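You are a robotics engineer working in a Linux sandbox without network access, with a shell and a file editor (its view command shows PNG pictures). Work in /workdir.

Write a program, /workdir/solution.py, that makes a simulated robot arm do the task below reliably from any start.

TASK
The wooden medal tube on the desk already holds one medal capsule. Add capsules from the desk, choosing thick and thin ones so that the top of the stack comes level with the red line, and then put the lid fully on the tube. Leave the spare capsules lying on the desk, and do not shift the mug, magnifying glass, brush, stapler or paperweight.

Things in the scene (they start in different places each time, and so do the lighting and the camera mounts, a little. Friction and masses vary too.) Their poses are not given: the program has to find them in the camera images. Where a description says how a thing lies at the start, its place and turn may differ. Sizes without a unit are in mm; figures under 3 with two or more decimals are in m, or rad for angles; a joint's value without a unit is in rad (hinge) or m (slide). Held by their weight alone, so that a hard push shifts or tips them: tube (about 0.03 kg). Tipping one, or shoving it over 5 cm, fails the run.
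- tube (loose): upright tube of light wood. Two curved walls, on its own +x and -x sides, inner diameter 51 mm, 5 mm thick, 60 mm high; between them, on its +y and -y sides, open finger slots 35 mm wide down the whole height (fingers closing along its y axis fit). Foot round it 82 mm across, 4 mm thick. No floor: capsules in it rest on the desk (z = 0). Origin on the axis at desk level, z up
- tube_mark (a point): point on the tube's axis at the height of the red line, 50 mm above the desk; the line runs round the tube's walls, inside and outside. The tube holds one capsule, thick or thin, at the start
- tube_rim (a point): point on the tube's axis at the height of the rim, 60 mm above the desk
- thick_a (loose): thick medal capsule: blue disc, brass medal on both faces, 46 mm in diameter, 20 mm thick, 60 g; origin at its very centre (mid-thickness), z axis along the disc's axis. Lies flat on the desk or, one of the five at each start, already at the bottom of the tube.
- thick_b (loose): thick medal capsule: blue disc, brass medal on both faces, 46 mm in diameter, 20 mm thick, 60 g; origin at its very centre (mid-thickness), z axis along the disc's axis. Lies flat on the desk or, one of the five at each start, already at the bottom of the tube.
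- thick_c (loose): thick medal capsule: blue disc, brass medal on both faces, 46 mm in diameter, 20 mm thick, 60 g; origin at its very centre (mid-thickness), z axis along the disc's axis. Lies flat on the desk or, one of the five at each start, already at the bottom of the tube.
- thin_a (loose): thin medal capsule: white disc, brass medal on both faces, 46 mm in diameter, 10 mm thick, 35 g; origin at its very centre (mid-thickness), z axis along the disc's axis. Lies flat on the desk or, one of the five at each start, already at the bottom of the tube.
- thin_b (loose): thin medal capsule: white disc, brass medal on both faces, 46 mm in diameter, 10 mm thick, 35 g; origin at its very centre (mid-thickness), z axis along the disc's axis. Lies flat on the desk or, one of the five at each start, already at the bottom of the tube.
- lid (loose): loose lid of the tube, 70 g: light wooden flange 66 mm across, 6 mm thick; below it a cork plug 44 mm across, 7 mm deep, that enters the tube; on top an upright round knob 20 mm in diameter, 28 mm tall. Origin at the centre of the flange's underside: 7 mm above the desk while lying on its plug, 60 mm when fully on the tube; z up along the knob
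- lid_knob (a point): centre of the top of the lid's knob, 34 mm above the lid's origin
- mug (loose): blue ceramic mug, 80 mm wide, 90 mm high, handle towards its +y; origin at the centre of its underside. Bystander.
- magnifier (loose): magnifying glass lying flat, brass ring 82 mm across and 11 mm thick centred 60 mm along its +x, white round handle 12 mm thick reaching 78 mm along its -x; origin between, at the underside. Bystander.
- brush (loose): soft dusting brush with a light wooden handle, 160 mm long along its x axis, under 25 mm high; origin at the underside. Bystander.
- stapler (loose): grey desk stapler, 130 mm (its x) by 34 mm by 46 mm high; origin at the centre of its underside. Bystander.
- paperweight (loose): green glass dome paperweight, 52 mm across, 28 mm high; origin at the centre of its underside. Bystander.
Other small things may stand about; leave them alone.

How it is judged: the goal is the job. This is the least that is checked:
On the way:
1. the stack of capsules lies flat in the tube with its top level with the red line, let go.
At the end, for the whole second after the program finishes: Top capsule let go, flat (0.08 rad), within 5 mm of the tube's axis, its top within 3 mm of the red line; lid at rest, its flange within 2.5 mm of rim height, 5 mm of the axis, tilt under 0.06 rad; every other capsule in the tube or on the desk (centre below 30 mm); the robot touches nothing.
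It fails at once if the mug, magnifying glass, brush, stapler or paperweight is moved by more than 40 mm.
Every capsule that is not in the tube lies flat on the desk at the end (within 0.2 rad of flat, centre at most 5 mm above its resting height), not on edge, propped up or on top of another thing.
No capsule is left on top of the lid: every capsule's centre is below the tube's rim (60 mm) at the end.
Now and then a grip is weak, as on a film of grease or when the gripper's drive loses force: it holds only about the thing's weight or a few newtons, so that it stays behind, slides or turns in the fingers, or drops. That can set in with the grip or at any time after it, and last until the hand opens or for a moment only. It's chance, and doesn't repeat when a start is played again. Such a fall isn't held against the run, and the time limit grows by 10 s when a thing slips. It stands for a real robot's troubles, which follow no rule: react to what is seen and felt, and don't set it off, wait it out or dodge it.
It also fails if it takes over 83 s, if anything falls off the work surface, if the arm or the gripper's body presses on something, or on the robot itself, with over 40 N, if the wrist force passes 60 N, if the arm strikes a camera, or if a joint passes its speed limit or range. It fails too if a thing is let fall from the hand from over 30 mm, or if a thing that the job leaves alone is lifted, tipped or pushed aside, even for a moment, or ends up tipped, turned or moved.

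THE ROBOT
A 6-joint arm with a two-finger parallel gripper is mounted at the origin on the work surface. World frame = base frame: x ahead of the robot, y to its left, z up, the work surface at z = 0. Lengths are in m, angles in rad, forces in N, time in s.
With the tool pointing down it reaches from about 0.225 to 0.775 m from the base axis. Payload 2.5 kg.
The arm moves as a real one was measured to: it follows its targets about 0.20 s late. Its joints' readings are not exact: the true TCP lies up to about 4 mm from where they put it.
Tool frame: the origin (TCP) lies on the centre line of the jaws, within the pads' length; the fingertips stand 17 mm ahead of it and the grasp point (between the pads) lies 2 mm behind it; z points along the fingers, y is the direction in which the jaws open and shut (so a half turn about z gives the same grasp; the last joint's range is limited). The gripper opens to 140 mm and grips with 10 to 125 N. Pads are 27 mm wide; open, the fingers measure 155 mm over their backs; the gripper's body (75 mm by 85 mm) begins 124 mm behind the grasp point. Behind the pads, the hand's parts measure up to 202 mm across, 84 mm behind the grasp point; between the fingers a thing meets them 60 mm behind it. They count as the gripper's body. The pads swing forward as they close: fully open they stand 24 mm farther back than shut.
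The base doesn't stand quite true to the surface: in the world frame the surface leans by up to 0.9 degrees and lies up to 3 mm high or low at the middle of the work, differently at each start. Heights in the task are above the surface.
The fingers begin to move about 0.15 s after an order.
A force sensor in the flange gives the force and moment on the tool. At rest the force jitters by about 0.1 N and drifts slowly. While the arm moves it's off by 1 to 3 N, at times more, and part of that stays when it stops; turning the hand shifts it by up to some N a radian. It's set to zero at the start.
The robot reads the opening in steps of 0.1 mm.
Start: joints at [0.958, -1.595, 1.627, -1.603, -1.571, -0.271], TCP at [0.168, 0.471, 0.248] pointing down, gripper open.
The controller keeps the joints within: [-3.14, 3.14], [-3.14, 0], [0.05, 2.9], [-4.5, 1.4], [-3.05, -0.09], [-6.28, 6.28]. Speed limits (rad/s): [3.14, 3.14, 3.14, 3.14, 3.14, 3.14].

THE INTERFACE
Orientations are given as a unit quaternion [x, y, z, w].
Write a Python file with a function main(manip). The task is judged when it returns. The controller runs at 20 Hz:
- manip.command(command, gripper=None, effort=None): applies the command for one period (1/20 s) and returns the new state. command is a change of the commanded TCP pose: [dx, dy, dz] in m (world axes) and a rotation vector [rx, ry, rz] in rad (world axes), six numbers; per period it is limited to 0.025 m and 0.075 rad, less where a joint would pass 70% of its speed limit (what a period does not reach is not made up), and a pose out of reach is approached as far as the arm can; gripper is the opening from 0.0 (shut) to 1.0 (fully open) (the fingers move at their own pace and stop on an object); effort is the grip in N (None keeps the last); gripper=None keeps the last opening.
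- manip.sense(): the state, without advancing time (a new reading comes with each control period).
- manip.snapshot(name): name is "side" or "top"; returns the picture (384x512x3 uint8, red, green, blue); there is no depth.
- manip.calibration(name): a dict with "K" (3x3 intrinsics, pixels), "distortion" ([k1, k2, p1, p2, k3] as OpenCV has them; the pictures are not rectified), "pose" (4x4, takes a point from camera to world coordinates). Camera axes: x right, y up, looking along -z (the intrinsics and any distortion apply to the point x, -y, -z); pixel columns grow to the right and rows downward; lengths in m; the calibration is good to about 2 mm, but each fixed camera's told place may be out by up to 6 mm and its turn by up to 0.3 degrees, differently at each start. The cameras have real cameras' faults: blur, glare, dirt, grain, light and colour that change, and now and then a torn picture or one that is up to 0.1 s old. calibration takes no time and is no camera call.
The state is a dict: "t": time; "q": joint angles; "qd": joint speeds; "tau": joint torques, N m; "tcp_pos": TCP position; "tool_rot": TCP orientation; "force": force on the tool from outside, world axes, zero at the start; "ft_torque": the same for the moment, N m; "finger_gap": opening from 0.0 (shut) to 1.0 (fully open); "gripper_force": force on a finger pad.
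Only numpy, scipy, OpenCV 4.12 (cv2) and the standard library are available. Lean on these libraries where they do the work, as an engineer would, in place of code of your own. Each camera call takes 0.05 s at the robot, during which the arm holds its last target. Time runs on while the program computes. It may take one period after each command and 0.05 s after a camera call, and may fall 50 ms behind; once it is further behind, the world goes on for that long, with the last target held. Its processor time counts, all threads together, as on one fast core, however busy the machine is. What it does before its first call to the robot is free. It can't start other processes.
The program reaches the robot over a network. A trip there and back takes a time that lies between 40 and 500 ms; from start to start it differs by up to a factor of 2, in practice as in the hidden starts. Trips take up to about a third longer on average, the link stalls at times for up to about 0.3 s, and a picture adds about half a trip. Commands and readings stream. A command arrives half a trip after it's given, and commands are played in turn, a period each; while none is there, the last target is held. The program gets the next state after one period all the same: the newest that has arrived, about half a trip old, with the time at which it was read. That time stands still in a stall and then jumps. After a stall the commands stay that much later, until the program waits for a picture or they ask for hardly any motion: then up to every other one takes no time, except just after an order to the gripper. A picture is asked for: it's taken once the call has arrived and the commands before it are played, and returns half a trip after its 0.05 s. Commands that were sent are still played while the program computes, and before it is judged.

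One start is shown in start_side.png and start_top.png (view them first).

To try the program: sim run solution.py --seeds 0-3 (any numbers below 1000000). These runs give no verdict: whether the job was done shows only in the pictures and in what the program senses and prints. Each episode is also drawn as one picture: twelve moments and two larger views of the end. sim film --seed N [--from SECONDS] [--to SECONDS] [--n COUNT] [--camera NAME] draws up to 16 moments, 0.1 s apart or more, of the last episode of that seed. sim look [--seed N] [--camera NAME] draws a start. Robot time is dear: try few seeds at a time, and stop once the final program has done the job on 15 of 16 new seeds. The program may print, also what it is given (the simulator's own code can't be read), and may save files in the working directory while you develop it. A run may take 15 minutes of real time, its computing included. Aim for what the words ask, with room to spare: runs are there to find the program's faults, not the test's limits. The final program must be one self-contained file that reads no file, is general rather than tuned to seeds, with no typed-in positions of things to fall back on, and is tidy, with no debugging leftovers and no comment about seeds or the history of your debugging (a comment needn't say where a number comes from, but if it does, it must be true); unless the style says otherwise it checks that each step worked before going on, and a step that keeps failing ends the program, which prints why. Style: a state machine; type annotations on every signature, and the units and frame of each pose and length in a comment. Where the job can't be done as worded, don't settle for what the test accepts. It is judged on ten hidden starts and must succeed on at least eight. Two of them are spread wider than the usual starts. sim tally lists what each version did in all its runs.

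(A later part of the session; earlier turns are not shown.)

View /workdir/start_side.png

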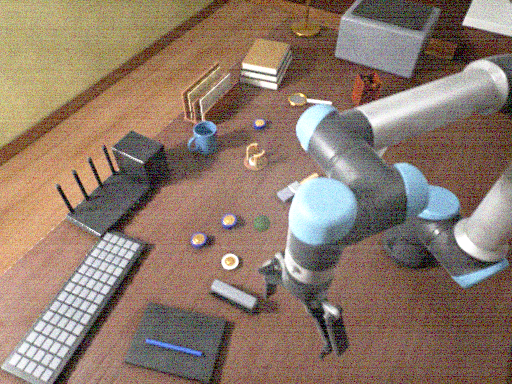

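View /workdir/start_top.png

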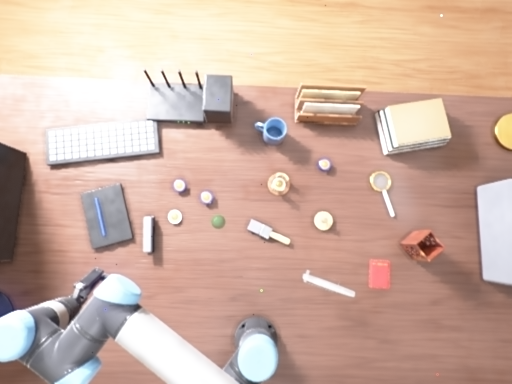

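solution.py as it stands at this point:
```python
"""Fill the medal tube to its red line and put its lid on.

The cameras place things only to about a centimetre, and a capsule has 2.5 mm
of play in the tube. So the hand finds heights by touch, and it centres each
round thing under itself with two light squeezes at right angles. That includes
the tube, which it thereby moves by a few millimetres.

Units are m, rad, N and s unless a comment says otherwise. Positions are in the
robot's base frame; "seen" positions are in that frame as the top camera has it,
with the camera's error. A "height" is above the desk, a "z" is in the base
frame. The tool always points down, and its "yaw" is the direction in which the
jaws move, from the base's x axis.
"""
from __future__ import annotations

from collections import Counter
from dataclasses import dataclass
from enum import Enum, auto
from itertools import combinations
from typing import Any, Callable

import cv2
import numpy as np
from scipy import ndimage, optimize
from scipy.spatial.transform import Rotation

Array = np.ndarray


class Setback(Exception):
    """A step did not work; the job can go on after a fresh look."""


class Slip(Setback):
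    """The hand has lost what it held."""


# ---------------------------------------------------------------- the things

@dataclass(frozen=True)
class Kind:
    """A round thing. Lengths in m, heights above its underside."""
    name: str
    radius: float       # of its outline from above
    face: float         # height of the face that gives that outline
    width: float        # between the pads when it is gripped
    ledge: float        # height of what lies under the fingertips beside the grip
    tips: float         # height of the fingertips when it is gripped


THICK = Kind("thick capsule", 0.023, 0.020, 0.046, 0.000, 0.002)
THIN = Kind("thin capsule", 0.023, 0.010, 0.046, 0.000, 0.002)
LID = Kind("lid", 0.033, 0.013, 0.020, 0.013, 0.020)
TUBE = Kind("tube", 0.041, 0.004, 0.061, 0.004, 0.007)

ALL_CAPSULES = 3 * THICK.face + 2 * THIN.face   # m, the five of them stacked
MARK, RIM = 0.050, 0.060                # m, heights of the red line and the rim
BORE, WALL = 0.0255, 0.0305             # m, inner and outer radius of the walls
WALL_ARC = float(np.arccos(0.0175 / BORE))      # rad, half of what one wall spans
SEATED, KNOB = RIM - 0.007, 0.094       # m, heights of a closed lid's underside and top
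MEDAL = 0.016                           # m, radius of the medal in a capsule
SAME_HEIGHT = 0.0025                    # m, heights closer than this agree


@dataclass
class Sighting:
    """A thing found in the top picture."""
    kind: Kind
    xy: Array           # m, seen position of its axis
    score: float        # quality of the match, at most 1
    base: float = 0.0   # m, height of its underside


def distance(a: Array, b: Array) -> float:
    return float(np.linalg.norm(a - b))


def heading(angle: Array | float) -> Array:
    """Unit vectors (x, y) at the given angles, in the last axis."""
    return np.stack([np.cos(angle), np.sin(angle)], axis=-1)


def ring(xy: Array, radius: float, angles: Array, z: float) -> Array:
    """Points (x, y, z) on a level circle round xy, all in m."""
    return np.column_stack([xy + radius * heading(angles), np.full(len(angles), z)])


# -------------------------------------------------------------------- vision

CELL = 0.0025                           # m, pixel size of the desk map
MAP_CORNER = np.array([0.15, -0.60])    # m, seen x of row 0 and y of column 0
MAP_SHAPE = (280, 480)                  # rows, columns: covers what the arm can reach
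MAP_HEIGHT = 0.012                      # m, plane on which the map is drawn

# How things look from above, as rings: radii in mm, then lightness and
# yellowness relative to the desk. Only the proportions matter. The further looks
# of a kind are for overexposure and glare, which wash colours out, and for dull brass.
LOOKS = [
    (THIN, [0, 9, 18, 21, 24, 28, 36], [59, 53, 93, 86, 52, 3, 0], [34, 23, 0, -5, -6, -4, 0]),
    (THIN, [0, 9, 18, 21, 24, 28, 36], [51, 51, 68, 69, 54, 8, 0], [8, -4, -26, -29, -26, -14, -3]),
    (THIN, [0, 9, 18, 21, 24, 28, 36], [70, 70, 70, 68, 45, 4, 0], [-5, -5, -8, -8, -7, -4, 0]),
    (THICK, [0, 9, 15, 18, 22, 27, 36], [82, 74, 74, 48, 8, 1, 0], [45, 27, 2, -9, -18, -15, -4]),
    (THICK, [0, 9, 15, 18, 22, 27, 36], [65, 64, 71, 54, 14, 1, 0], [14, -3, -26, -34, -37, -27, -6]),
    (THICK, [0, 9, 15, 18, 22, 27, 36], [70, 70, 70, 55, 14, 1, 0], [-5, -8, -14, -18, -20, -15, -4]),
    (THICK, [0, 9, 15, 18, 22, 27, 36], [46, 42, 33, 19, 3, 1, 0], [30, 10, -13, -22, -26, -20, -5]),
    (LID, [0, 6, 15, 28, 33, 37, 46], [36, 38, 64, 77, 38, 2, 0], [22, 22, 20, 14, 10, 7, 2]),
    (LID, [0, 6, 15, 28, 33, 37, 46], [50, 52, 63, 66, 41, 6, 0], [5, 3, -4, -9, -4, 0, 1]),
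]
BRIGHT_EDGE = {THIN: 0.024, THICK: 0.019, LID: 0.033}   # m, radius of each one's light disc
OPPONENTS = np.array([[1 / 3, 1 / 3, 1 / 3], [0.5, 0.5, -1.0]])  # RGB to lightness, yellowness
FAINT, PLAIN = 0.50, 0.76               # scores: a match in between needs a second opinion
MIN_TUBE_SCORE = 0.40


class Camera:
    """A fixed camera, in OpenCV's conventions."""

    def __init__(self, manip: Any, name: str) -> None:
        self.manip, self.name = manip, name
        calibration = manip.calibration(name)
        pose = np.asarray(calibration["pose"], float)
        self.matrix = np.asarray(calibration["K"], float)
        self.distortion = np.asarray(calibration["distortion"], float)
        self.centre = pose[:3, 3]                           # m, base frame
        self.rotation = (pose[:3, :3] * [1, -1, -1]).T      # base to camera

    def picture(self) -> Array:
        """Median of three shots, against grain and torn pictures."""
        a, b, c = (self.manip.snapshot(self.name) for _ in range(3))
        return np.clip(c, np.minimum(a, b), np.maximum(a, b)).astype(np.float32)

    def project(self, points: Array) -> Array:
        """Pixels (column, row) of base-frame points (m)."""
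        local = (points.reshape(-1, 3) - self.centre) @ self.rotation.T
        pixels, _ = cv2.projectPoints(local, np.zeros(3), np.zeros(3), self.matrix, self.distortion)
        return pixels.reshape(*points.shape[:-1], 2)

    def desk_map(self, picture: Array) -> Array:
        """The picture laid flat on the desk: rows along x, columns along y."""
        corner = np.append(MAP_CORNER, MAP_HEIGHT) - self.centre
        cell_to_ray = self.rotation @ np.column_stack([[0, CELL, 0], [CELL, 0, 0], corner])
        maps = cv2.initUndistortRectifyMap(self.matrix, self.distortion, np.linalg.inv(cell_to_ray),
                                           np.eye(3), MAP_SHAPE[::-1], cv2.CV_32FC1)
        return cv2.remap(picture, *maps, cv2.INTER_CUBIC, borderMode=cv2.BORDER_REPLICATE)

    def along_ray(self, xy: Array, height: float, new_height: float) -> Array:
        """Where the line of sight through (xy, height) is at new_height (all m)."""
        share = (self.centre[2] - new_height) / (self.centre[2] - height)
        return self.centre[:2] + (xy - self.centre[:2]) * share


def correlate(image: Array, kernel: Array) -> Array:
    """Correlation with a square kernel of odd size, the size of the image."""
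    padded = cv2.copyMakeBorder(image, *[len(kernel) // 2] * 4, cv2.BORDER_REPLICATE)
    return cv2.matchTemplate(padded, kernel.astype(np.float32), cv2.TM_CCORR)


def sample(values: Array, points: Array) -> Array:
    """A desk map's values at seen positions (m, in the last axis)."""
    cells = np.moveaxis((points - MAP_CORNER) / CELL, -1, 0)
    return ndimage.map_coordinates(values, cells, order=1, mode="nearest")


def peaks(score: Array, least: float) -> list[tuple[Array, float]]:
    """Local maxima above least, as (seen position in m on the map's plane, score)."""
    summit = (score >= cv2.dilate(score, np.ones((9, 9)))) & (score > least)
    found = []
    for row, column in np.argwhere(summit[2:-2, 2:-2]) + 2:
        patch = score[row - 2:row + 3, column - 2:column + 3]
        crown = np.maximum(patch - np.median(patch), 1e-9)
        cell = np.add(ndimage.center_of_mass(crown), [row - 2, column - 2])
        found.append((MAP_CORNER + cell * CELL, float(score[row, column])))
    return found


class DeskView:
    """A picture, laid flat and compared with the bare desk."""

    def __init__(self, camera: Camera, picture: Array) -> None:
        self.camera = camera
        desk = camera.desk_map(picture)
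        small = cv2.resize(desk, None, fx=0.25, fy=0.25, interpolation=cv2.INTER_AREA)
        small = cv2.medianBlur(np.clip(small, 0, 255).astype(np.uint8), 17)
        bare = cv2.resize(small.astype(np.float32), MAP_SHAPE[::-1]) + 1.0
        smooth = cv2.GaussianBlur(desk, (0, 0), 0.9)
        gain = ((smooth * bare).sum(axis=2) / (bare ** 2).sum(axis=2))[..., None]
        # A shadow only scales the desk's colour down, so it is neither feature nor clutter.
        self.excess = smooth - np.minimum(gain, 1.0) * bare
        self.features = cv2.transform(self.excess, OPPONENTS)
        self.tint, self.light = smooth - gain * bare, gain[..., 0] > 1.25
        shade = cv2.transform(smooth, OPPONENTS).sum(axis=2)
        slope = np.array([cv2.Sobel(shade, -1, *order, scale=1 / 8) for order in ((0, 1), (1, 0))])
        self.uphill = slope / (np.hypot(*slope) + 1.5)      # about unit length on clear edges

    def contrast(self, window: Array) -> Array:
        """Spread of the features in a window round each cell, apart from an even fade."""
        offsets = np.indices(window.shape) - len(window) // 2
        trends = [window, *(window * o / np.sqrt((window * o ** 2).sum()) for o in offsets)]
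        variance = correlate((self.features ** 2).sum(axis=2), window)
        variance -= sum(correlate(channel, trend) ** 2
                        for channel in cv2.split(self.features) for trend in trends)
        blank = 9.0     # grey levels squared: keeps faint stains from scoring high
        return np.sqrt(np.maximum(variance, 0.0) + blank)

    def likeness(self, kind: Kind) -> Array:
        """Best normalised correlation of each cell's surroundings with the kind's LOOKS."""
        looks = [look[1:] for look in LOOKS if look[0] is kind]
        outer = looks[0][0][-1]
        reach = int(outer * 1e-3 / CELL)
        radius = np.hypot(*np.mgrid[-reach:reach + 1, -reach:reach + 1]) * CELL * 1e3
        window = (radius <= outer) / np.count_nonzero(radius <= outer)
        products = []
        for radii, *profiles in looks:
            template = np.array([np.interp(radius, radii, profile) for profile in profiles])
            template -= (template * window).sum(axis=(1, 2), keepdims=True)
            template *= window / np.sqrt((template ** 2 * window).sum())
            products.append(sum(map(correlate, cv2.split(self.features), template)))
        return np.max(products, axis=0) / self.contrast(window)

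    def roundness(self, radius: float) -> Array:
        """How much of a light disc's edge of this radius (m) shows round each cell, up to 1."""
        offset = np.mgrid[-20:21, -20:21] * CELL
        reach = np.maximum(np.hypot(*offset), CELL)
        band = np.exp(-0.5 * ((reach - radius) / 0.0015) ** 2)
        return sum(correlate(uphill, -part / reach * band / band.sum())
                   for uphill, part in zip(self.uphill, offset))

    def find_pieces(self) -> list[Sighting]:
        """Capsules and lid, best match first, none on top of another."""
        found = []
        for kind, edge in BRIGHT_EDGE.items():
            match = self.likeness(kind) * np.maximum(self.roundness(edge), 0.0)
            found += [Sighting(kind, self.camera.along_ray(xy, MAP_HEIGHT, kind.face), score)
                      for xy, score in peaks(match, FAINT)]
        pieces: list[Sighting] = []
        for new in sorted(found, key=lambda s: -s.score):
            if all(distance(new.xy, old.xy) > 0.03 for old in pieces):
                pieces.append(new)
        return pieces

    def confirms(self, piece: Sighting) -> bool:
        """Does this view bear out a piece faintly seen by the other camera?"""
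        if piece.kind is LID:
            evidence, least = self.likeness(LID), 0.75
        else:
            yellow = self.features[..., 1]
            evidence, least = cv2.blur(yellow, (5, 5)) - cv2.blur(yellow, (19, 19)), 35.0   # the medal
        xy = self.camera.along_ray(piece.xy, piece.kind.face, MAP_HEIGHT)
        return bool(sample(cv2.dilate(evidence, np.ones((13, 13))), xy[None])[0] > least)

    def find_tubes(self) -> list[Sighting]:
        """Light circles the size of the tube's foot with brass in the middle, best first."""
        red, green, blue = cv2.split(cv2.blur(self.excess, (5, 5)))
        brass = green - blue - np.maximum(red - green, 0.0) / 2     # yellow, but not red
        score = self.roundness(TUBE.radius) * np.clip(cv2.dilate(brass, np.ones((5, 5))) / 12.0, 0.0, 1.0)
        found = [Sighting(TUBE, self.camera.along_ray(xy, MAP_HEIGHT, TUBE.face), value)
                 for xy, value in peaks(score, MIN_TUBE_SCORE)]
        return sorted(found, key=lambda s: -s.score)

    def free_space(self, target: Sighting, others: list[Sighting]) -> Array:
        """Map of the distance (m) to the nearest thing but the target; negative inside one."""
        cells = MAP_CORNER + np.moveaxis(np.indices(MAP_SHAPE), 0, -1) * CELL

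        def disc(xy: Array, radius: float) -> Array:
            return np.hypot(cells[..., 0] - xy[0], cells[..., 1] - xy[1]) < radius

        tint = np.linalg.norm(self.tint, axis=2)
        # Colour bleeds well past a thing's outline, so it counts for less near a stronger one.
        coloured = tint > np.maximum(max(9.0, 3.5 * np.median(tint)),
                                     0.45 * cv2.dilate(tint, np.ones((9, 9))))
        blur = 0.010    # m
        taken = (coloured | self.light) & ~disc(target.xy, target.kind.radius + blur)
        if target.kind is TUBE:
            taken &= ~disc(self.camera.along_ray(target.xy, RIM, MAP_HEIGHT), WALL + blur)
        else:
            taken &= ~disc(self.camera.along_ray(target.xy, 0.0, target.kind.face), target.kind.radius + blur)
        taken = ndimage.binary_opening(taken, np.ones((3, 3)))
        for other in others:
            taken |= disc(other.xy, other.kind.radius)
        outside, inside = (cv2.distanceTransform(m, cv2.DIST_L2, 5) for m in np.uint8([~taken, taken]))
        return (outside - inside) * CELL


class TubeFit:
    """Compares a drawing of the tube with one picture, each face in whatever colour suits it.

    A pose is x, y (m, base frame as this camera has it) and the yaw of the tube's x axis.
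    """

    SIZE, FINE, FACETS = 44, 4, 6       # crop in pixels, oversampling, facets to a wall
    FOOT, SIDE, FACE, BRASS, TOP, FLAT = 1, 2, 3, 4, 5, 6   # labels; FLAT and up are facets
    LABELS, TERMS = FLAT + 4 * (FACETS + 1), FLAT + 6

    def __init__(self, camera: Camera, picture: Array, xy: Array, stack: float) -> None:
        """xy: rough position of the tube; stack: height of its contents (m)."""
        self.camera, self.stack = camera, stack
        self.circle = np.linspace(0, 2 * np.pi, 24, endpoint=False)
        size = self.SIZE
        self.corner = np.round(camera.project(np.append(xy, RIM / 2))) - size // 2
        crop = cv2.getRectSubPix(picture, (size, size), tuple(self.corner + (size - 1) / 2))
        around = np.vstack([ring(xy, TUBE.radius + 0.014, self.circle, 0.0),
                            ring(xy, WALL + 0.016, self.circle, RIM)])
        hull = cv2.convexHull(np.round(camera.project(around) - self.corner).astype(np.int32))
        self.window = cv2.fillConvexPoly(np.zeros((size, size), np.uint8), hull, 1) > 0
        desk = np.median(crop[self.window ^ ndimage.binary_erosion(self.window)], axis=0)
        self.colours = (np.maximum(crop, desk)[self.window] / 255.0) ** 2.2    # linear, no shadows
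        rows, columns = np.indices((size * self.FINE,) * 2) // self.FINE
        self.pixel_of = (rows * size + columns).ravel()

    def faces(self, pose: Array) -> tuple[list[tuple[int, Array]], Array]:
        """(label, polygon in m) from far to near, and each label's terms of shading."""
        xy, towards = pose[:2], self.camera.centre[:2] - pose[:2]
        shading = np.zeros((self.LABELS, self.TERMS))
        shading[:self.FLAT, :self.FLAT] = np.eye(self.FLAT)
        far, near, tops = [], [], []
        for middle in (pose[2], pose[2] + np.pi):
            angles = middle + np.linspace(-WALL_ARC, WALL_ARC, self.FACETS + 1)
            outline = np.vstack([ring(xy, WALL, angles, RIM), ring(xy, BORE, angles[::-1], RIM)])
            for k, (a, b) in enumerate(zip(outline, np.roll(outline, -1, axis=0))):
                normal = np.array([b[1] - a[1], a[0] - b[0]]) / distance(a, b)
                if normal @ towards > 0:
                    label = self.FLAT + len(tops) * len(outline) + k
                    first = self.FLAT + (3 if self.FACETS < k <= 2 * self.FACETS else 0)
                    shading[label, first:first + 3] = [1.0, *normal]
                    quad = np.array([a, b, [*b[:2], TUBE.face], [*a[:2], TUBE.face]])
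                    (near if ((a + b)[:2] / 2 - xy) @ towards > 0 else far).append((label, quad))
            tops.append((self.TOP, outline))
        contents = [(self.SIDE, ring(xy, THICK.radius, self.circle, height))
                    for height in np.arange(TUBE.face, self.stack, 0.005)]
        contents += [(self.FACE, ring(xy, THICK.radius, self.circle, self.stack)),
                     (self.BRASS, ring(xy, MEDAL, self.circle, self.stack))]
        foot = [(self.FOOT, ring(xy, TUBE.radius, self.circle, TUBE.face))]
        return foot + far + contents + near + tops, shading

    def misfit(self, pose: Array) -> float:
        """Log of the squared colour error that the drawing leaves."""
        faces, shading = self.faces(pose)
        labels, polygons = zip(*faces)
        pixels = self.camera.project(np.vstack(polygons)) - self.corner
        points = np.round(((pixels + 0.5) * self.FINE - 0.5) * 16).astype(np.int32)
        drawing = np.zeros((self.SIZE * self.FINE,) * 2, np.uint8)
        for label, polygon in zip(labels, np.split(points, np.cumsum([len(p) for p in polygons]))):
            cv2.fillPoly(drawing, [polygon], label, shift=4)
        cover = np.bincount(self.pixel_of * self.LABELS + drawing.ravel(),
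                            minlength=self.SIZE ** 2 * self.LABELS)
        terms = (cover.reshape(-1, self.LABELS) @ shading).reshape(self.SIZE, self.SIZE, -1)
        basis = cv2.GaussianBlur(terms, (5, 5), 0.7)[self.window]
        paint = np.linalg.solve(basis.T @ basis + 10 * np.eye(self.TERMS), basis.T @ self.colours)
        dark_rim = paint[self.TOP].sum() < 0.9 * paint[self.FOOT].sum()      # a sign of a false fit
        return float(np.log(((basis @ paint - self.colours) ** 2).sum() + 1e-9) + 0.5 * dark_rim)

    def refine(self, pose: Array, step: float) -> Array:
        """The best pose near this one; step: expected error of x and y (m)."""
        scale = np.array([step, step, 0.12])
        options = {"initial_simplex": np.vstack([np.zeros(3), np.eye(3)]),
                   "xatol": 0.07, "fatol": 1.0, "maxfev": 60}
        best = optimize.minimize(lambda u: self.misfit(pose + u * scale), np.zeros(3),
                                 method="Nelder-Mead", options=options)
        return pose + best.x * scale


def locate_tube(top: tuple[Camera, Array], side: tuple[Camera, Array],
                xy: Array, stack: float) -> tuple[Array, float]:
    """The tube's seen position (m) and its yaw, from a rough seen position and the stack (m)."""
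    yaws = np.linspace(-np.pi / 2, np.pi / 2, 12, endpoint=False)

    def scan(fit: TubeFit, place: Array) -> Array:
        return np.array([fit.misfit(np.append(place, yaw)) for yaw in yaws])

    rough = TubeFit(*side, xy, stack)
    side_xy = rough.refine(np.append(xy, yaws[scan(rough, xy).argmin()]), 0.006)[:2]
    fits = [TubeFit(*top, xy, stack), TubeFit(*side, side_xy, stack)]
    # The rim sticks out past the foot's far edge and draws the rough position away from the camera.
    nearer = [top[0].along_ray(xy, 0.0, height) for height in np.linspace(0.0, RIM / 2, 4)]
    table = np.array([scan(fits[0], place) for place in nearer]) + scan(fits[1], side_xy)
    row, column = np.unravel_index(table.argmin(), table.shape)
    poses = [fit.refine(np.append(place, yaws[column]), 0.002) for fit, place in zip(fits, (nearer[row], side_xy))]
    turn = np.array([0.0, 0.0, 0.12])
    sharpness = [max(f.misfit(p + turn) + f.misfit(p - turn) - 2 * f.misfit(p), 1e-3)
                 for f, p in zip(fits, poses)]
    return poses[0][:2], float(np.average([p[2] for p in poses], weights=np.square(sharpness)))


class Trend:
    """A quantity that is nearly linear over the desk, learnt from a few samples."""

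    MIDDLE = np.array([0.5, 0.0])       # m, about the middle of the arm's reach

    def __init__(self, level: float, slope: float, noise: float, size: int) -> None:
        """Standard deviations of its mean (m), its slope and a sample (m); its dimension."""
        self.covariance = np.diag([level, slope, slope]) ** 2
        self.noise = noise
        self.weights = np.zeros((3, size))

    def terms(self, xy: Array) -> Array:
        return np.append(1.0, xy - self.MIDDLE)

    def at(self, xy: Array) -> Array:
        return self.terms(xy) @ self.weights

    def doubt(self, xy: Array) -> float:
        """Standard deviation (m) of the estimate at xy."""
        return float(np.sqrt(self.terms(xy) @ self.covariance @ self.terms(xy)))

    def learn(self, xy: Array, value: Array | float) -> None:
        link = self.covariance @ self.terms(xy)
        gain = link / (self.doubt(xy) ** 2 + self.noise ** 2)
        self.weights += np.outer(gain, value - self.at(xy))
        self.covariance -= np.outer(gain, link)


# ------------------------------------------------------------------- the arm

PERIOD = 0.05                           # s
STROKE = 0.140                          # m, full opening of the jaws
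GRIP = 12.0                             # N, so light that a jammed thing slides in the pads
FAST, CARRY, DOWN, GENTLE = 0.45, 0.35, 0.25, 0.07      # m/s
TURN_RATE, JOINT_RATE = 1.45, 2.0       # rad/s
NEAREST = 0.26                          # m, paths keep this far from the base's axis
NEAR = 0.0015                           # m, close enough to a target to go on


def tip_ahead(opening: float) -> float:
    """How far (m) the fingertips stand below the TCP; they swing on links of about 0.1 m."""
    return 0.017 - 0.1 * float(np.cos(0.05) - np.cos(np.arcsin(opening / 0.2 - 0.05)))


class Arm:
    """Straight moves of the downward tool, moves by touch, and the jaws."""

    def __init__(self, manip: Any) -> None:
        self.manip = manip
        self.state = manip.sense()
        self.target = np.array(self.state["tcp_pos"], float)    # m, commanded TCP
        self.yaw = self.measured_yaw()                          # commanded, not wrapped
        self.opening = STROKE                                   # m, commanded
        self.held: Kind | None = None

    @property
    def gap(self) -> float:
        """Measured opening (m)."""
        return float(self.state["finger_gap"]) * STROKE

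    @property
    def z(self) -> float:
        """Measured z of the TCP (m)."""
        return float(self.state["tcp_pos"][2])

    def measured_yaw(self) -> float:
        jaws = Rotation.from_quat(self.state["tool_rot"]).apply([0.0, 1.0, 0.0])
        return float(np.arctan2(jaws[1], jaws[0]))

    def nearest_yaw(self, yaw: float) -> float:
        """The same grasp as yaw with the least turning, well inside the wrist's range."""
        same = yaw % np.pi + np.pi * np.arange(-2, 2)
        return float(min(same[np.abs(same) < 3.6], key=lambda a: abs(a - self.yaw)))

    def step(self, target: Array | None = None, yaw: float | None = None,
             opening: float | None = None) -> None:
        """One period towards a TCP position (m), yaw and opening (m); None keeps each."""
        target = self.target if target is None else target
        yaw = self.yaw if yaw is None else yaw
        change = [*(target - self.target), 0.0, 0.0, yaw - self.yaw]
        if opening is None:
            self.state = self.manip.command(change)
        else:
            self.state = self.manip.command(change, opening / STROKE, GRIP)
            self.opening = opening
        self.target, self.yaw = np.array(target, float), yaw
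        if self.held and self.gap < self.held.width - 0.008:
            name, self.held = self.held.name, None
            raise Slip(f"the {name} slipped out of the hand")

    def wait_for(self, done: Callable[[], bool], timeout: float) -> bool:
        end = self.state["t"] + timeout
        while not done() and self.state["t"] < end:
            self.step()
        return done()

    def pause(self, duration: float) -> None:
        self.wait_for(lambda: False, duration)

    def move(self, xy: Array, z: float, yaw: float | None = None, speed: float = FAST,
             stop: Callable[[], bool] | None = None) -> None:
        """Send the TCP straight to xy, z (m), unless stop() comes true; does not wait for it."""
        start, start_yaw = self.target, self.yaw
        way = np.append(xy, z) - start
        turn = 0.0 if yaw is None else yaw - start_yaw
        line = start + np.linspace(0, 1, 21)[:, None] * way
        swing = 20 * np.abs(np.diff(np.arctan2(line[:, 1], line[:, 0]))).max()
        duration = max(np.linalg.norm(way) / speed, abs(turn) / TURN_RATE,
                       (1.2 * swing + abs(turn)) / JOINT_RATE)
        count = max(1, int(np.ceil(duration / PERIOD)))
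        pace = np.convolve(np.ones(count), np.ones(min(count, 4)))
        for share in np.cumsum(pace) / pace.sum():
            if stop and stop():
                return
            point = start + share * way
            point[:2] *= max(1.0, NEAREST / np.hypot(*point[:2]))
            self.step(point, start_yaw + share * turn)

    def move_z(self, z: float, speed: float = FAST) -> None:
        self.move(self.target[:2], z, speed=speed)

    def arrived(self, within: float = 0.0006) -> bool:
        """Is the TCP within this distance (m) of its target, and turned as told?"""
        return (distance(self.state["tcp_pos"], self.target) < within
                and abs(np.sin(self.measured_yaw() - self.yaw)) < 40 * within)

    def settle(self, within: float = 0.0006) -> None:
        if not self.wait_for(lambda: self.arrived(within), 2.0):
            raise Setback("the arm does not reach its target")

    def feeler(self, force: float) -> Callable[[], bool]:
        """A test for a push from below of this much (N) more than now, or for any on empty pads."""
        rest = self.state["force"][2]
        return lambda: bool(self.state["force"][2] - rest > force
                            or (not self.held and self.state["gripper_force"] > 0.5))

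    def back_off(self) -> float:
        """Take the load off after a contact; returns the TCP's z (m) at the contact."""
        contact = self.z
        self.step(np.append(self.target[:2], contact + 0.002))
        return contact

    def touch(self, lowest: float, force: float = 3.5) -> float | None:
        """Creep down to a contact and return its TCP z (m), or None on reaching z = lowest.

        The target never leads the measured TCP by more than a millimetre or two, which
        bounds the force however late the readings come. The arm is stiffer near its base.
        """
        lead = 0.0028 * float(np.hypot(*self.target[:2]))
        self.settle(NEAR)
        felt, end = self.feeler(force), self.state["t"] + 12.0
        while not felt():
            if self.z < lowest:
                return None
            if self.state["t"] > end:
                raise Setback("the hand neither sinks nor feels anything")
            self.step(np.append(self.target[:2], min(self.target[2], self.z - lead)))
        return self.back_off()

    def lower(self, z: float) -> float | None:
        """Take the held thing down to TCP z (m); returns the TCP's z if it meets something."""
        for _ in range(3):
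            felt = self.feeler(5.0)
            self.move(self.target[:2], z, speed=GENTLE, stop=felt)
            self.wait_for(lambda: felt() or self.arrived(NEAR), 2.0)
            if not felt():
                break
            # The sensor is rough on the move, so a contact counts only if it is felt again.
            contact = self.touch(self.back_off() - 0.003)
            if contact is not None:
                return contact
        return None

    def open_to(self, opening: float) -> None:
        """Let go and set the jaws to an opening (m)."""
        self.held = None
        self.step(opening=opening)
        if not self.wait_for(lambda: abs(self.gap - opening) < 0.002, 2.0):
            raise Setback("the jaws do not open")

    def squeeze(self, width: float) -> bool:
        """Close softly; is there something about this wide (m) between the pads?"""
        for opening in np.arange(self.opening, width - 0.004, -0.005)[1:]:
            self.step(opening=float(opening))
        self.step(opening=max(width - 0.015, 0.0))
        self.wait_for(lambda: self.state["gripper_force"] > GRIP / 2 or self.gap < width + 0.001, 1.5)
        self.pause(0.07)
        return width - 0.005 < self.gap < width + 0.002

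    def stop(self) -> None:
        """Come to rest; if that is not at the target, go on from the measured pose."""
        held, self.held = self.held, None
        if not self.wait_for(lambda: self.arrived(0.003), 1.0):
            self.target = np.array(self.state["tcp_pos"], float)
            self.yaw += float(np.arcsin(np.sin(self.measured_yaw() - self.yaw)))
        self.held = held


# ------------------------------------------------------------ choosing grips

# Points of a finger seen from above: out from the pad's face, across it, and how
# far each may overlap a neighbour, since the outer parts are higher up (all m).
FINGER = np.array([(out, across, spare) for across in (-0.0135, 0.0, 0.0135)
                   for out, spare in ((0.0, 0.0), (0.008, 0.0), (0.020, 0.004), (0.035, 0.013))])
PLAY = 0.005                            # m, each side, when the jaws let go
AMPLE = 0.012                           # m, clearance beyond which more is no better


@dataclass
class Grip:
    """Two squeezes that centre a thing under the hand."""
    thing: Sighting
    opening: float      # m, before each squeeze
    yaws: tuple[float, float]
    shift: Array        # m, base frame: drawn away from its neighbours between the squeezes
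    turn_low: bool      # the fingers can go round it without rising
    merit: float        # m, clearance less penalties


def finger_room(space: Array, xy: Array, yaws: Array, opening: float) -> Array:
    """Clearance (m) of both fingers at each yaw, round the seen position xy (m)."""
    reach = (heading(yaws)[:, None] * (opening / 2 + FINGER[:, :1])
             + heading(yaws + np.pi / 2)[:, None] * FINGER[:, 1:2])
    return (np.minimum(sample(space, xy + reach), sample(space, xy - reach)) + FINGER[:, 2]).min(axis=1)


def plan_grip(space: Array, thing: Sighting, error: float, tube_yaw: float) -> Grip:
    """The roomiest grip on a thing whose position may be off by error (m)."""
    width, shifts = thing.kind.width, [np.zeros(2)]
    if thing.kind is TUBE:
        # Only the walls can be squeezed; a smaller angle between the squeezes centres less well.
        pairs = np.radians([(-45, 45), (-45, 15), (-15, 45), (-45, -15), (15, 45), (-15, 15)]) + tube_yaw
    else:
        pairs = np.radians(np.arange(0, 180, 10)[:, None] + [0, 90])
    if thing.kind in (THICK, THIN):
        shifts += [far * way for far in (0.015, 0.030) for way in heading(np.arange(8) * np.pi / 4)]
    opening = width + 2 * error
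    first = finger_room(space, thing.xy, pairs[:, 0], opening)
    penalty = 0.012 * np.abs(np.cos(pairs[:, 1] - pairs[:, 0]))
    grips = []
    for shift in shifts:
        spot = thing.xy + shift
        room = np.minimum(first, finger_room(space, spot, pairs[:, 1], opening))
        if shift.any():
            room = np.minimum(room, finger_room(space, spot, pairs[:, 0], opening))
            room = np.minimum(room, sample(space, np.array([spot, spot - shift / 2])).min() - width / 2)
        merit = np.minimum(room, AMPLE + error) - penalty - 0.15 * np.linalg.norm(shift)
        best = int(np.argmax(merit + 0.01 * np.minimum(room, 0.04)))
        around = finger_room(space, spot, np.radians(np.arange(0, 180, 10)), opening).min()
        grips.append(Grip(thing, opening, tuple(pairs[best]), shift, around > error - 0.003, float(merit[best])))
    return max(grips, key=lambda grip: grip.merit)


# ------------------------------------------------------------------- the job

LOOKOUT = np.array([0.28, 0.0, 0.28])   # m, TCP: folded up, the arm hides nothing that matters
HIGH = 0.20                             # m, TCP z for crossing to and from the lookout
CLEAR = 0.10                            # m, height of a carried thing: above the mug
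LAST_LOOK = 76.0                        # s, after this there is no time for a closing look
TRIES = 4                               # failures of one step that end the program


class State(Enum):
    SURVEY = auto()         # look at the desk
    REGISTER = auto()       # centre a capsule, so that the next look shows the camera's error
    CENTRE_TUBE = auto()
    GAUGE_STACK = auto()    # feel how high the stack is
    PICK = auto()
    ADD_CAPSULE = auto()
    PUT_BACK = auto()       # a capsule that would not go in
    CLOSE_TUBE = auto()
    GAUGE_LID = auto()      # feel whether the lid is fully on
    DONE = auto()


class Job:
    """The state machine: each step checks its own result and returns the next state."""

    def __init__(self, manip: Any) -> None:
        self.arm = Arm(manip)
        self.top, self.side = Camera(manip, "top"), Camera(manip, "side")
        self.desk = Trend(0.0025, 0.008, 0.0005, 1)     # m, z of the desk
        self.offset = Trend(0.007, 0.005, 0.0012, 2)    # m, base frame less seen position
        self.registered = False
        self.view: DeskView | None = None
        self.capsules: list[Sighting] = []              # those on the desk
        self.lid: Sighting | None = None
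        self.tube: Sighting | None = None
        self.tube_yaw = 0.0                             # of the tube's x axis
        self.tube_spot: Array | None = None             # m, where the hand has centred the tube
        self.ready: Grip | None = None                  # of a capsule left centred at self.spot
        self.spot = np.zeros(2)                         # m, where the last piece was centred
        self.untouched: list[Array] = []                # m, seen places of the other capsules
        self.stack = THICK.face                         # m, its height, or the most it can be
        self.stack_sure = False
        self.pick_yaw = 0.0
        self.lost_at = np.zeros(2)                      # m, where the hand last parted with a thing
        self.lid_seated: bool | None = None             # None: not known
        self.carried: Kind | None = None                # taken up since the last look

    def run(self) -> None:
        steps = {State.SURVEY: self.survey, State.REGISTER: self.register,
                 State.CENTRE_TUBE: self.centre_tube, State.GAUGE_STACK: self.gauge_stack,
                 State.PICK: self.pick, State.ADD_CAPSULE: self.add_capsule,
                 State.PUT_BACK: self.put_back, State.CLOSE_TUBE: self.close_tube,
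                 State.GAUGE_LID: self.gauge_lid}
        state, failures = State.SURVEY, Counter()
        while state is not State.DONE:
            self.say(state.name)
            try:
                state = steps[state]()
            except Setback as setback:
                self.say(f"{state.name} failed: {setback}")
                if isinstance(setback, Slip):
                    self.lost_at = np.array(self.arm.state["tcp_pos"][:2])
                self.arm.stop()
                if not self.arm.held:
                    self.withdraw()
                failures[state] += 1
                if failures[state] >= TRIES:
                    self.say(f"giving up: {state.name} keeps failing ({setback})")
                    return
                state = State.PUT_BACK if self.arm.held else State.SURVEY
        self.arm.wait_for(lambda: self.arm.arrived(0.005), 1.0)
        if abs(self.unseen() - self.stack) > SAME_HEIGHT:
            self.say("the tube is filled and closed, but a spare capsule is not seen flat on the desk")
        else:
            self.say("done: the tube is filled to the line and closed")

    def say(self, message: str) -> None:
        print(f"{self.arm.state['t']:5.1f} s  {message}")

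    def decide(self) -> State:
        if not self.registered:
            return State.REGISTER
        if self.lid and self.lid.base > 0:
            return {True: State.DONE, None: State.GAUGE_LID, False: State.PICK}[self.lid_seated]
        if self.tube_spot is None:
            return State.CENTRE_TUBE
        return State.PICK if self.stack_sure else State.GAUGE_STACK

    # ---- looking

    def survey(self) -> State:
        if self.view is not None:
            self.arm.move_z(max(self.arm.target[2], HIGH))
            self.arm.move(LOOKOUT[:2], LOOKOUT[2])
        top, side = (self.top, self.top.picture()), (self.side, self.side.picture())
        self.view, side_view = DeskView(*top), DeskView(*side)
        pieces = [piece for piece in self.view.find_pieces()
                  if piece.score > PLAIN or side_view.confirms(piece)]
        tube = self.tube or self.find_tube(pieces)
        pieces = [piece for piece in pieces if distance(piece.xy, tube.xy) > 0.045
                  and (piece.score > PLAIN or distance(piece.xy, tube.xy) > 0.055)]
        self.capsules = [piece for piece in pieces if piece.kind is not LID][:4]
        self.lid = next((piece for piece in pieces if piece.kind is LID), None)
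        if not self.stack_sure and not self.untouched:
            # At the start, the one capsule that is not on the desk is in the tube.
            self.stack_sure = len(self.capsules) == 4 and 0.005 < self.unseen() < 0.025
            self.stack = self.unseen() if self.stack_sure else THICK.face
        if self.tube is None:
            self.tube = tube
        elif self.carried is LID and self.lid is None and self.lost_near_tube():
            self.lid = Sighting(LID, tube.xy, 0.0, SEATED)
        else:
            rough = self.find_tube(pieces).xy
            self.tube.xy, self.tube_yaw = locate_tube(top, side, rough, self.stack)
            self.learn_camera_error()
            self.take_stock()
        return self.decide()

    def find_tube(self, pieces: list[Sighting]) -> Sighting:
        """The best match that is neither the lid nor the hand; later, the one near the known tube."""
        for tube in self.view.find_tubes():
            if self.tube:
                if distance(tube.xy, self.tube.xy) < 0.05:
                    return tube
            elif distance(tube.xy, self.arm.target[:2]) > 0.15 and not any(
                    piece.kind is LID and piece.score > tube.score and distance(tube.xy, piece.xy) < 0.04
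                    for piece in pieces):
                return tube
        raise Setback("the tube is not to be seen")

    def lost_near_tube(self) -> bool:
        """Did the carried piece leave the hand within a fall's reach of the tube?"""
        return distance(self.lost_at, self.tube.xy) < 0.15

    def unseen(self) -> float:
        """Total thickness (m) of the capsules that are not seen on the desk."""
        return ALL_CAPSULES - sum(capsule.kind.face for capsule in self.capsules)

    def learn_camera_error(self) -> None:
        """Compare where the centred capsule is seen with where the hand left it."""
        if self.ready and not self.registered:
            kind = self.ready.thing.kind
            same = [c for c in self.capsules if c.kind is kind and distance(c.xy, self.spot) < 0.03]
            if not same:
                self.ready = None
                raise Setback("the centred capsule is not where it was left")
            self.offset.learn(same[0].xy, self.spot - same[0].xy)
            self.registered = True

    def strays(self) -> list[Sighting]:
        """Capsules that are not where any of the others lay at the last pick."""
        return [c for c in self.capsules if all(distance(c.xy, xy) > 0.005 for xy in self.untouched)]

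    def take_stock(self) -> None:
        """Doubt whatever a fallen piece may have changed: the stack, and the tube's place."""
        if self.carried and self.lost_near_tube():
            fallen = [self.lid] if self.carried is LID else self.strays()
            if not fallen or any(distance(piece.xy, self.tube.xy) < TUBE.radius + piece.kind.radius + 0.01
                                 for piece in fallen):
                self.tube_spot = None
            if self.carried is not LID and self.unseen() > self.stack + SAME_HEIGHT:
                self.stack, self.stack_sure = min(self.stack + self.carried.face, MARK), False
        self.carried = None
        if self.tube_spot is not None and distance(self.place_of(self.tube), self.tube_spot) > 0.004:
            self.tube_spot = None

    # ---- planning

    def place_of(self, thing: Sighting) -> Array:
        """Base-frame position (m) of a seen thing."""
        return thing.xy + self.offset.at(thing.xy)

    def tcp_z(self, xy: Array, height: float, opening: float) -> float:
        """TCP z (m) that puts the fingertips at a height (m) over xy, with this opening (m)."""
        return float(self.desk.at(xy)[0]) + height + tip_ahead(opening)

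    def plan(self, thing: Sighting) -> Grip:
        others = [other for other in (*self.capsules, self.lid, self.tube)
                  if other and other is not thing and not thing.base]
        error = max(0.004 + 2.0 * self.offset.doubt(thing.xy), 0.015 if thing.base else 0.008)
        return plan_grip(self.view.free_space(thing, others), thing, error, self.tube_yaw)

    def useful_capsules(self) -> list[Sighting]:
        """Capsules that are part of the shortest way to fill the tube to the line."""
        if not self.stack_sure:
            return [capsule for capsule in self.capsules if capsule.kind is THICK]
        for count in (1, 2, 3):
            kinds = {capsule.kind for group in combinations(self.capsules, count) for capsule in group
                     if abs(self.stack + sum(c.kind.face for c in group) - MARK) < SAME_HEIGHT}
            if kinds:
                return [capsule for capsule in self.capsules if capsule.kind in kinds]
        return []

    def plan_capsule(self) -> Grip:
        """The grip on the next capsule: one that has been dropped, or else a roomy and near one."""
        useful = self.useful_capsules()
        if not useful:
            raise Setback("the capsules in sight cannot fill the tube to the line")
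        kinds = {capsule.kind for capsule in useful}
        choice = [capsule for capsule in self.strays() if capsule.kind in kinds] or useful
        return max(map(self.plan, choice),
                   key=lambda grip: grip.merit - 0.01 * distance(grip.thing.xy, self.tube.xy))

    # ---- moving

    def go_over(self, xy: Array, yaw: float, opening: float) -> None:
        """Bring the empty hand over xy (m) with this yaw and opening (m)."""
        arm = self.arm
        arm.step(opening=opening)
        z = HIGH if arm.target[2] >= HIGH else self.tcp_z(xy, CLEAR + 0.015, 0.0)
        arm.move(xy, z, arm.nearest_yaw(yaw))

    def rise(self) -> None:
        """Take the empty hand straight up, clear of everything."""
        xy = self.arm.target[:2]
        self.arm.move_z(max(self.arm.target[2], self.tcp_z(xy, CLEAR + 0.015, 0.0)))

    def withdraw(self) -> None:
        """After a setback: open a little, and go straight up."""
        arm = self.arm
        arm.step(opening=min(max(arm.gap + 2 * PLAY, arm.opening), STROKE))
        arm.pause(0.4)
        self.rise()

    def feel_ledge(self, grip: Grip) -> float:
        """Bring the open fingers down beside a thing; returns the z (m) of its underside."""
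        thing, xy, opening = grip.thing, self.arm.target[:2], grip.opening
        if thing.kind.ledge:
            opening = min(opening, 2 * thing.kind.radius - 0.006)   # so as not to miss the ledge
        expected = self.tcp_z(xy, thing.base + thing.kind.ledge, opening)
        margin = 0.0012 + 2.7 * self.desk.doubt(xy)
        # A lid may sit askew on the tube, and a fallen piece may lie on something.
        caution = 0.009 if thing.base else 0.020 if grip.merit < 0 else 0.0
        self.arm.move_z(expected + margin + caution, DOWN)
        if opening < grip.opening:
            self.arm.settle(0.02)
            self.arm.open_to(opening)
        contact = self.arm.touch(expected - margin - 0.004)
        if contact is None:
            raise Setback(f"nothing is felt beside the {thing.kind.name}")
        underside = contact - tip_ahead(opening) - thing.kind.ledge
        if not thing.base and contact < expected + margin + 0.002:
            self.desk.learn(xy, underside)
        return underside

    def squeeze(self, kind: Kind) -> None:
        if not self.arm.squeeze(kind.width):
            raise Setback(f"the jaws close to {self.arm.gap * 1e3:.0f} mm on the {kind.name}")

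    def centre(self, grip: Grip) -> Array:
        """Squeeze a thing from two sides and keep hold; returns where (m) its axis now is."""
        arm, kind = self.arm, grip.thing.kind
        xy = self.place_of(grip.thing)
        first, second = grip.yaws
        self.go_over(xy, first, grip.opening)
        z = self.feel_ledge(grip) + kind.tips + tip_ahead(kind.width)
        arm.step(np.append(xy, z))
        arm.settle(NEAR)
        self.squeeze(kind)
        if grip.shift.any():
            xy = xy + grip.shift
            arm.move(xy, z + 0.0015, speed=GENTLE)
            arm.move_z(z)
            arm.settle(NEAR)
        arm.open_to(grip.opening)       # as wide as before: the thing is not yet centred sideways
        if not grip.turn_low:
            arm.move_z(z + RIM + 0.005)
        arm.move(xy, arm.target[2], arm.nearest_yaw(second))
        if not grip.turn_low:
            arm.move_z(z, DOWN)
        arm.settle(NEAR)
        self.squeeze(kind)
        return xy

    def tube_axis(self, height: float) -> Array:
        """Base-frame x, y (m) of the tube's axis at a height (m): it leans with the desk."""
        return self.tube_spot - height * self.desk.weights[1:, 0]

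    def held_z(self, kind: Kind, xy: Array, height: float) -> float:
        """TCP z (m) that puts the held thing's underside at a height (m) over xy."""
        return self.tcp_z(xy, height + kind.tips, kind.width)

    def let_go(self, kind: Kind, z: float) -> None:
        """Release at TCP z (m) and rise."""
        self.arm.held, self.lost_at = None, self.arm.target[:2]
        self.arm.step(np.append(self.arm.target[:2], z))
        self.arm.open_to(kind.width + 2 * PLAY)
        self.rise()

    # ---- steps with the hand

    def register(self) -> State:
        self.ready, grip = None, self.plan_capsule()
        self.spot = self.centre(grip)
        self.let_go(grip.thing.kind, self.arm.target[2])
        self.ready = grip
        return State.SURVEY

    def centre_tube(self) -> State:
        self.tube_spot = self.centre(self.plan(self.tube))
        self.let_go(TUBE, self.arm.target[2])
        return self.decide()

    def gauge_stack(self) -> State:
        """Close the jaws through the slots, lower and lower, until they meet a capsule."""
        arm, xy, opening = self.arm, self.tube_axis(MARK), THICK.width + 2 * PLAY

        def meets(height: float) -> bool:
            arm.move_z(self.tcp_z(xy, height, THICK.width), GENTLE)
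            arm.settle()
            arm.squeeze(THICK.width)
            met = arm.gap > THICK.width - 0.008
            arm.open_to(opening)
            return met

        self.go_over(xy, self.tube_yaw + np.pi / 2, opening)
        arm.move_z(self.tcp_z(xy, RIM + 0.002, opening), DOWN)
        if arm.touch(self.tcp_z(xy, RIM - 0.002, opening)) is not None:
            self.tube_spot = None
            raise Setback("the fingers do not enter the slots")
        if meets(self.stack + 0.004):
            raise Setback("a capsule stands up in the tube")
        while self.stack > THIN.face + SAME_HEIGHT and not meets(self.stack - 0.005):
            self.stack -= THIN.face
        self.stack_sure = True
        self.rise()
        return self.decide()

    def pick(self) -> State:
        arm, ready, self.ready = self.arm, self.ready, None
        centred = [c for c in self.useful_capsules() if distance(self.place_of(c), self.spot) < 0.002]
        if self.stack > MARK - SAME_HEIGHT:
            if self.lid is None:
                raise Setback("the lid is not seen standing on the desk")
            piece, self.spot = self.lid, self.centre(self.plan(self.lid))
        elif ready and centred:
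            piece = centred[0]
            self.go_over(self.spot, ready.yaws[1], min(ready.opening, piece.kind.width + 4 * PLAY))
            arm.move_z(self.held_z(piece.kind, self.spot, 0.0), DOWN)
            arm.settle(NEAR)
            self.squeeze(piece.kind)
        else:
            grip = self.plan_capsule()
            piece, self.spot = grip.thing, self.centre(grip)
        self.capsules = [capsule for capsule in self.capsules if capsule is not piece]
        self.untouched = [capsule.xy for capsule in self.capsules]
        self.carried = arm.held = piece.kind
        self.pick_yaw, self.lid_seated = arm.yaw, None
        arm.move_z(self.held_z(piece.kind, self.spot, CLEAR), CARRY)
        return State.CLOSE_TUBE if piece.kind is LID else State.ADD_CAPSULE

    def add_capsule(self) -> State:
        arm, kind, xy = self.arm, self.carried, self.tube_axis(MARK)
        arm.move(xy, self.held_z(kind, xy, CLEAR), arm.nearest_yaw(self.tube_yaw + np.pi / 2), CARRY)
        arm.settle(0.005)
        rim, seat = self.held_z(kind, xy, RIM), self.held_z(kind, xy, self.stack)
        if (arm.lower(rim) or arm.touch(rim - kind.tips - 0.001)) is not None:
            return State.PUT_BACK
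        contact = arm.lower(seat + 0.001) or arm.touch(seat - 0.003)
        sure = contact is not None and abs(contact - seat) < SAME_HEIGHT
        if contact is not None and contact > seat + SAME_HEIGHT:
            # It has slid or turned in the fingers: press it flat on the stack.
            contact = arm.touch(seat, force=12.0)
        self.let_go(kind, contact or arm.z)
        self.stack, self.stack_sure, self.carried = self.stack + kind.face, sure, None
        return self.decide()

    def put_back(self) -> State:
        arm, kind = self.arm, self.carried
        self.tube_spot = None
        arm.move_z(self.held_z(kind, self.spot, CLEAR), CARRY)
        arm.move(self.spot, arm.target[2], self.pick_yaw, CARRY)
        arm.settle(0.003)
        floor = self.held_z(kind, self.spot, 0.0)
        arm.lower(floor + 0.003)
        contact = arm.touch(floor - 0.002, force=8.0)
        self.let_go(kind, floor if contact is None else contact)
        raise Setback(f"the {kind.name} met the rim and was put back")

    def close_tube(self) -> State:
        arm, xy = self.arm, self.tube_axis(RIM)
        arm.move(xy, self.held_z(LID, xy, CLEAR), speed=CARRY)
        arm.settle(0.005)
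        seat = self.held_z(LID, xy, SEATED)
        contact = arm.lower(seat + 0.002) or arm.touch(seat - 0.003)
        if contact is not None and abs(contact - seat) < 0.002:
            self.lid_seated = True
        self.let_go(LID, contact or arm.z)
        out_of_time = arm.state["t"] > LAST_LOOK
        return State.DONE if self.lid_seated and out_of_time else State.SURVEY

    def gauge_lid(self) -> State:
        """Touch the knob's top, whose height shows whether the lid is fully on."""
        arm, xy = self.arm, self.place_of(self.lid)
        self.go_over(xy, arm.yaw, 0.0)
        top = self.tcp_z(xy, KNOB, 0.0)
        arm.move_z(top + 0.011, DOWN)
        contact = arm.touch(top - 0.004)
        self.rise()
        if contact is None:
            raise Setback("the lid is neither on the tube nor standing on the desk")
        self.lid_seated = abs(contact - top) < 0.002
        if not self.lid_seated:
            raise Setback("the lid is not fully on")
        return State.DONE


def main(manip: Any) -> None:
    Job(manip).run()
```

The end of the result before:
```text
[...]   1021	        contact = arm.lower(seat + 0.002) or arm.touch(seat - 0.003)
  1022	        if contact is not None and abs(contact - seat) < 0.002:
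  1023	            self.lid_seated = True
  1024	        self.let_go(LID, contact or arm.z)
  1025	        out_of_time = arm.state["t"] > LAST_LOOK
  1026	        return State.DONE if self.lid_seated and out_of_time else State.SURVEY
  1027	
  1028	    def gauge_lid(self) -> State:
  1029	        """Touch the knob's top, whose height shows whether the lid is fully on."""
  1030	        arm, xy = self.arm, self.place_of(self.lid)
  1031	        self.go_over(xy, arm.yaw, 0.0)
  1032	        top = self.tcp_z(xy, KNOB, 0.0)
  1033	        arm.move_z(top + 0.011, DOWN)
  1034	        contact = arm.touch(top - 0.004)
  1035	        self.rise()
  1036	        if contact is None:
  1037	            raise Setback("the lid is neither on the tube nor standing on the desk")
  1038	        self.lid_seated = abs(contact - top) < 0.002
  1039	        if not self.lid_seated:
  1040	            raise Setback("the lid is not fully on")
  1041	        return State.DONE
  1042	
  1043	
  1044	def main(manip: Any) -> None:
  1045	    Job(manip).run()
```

```bash
cd /workdir && python3 - <<'E'
s=open('solution.py').read()
def r(a,b):
    global s
    assert s.count(a)==1,a
    s=s.replace(a,b)
r("""    poses = [fit.refine(np.append(place, yaws[column]), 0.002) for fit, place in zip(fits, (nearer[row], side_xy))]
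""","""    poses = [fit.refine(np.append(place, yaws[column]), 0.002)
             for fit, place in zip(fits, (nearer[row], side_xy))]
""")
r("""        grips.append(Grip(thing, opening, tuple(pairs[best]), shift, around > error - 0.003, float(merit[best])))
""","""        turn_low = bool(around > error - 0.003)
        grips.append(Grip(thing, opening, tuple(pairs[best]), shift, turn_low, float(merit[best])))
""")
r("# N, so light that a jammed thing slides in the pads","# N, light, to limit the force on a thing that jams")
r("        self.pick_yaw = 0.0\n","        self.pick_yaw = 0.0                             # with which the last piece was taken up\n")
r("they swing on links of about 0.1 m.","modelled as a swing on 0.1 m links.")
open('solution.py','w').write(s)
E
awk 'length>110{print FILENAME": "FNR": "length}' solution.py; sed -n 258,274p solution.py; python3 -m pyflakes solution.py 2>&1 | head; python3 - <<'E'
import ast
t=ast.parse(open('/workdir/solution.py').read())
for n in ast.walk(t):
    if isinstance(n,ast.FunctionDef):
        if n.returns is None or any(a.annotation is None and a.arg!='self' for a in n.args.args): print('unannotated',n.name)
from collections import Counter
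import re
src=open('/workdir/solution.py').read()
c=Counter(re.findall(r'[A-Za-z_]\w*',src))
for n in ast.walk(t):
    if isinstance(n,(ast.FunctionDef,ast.ClassDef)) and c[n.name]<2: print('unused',n.name)
    if isinstance(n,ast.Name) and isinstance(n.ctx,ast.Store) and c[n.id]<2: print('unused',n.id)
E
cat dev/ends.py
```

```bash
cd /workdir && sim run solution.py --seeds 300-303 2>&1 | tail -120
```

```text
        return sorted(found, key=lambda s: -s.score)

    def free_space(self, target: Sighting, others: list[Sighting]) -> Array:
        """Map of the distance (m) to the nearest thing but the target; negative inside one."""
        cells = MAP_CORNER + np.moveaxis(np.indices(MAP_SHAPE), 0, -1) * CELL

        def disc(xy: Array, radius: float) -> Array:
            return np.hypot(cells[..., 0] - xy[0], cells[..., 1] - xy[1]) < radius

        tint = np.linalg.norm(self.tint, axis=2)
        # Colour bleeds well past a thing's outline, so it counts for less near a stronger one.
        coloured = tint > np.maximum(max(9.0, 3.5 * np.median(tint)),
                                     0.45 * cv2.dilate(tint, np.ones((9, 9))))
        blur = 0.010    # m
        taken = (coloured | self.light) & ~disc(target.xy, target.kind.radius + blur)
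        if target.kind is TUBE:
            taken &= ~disc(self.camera.along_ray(target.xy, RIM, MAP_HEIGHT), WALL + blur)
unused main
import cv2,numpy as np,glob,sys,os
o=[]
for s in sys.argv[1:]:
  f=max(glob.glob(f'pics/film_*_{s}.png'),key=os.path.getmtime); a=cv2.imread(f)[675:]; z=np.hstack([a[130:330,130:470],a[100:300,740:1020]]); cv2.putText(z,s,(3,15),0,.6,(255,255,255),2); o.append(z)
if len(o)%2:o.append(o[0]*0)
cv2.imwrite('/tmp/b.png',cv2.resize(np.vstack([np.hstack(o[i:i+2]) for i in range(0,len(o),2)]),None,fx=1.6,fy=1.6,interpolation=2))
```

```text
seed 300: ran (62.72 s, 0.51 s of it while the program computed)
  peaks (forces smoothed over 0.04 s; joint_speed as a share of its limit): {'wrist_N': 23.95, 'joint_speed': 0.56}
  printed:
      0.0 s  SURVEY
      0.0 s  REGISTER
     10.9 s  SURVEY
     12.5 s  CENTRE_TUBE
     21.7 s  PICK
     24.6 s  ADD_CAPSULE
     30.1 s  PICK
     37.3 s  ADD_CAPSULE
     42.7 s  PICK
     49.9 s  CLOSE_TUBE
     53.9 s  SURVEY
     55.1 s  GAUGE_LID
     61.3 s  done: the tube is filled to the line and closed
seed 301: ran (58.83 s, 0.54 s of it while the program computed)
  peaks (forces smoothed over 0.04 s; joint_speed as a share of its limit): {'wrist_N': 17.75, 'joint_speed': 0.56}
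  printed:
      0.0 s  SURVEY
      0.0 s  REGISTER
     12.2 s  SURVEY
     13.6 s  CENTRE_TUBE
     23.1 s  PICK
     26.0 s  ADD_CAPSULE
     31.5 s  PICK
     39.3 s  ADD_CAPSULE
     44.5 s  PICK
     51.6 s  CLOSE_TUBE
     55.5 s  SURVEY
     57.5 s  done: the tube is filled to the line and closed
seed 302: ran (58.33 s, 0.5 s of it while the program computed)
  peaks (forces smoothed over 0.04 s; joint_speed as a share of its limit): {'wrist_N': 13.34, 'joint_speed': 0.59}
  printed:
      0.0 s  SURVEY
      0.0 s  REGISTER
     11.1 s  SURVEY
     12.6 s  CENTRE_TUBE
     21.5 s  PICK
     24.7 s  ADD_CAPSULE
     29.9 s  PICK
     38.0 s  ADD_CAPSULE
     43.3 s  PICK
     50.6 s  CLOSE_TUBE
     54.5 s  SURVEY
     57.0 s  done: the tube is filled to the line and closed
seed 303: ran (59.72 s, 0.63 s of it while the program computed)
  peaks (forces smoothed over 0.04 s; joint_speed as a share of its limit): {'wrist_N': 35.55, 'joint_speed': 0.53}
  printed:
      0.0 s  SURVEY
      0.0 s  REGISTER
     11.0 s  SURVEY
     12.4 s  CENTRE_TUBE
     21.0 s  PICK
     24.4 s  ADD_CAPSULE
     29.4 s  PICK
     35.9 s  ADD_CAPSULE
     40.9 s  GAUGE_STACK
     45.4 s  PICK
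     52.5 s  CLOSE_TUBE
     56.3 s  SURVEY
     58.4 s  done: the tube is filled to the line and closed
seed 300 drawn, picture: /workdir/pics/film_36_300.png
seed 301 drawn, picture: /workdir/pics/film_36_301.png
seed 302 drawn, picture: /workdir/pics/film_36_302.png
seed 303 drawn, picture: /workdir/pics/film_36_303.png
4 run
```

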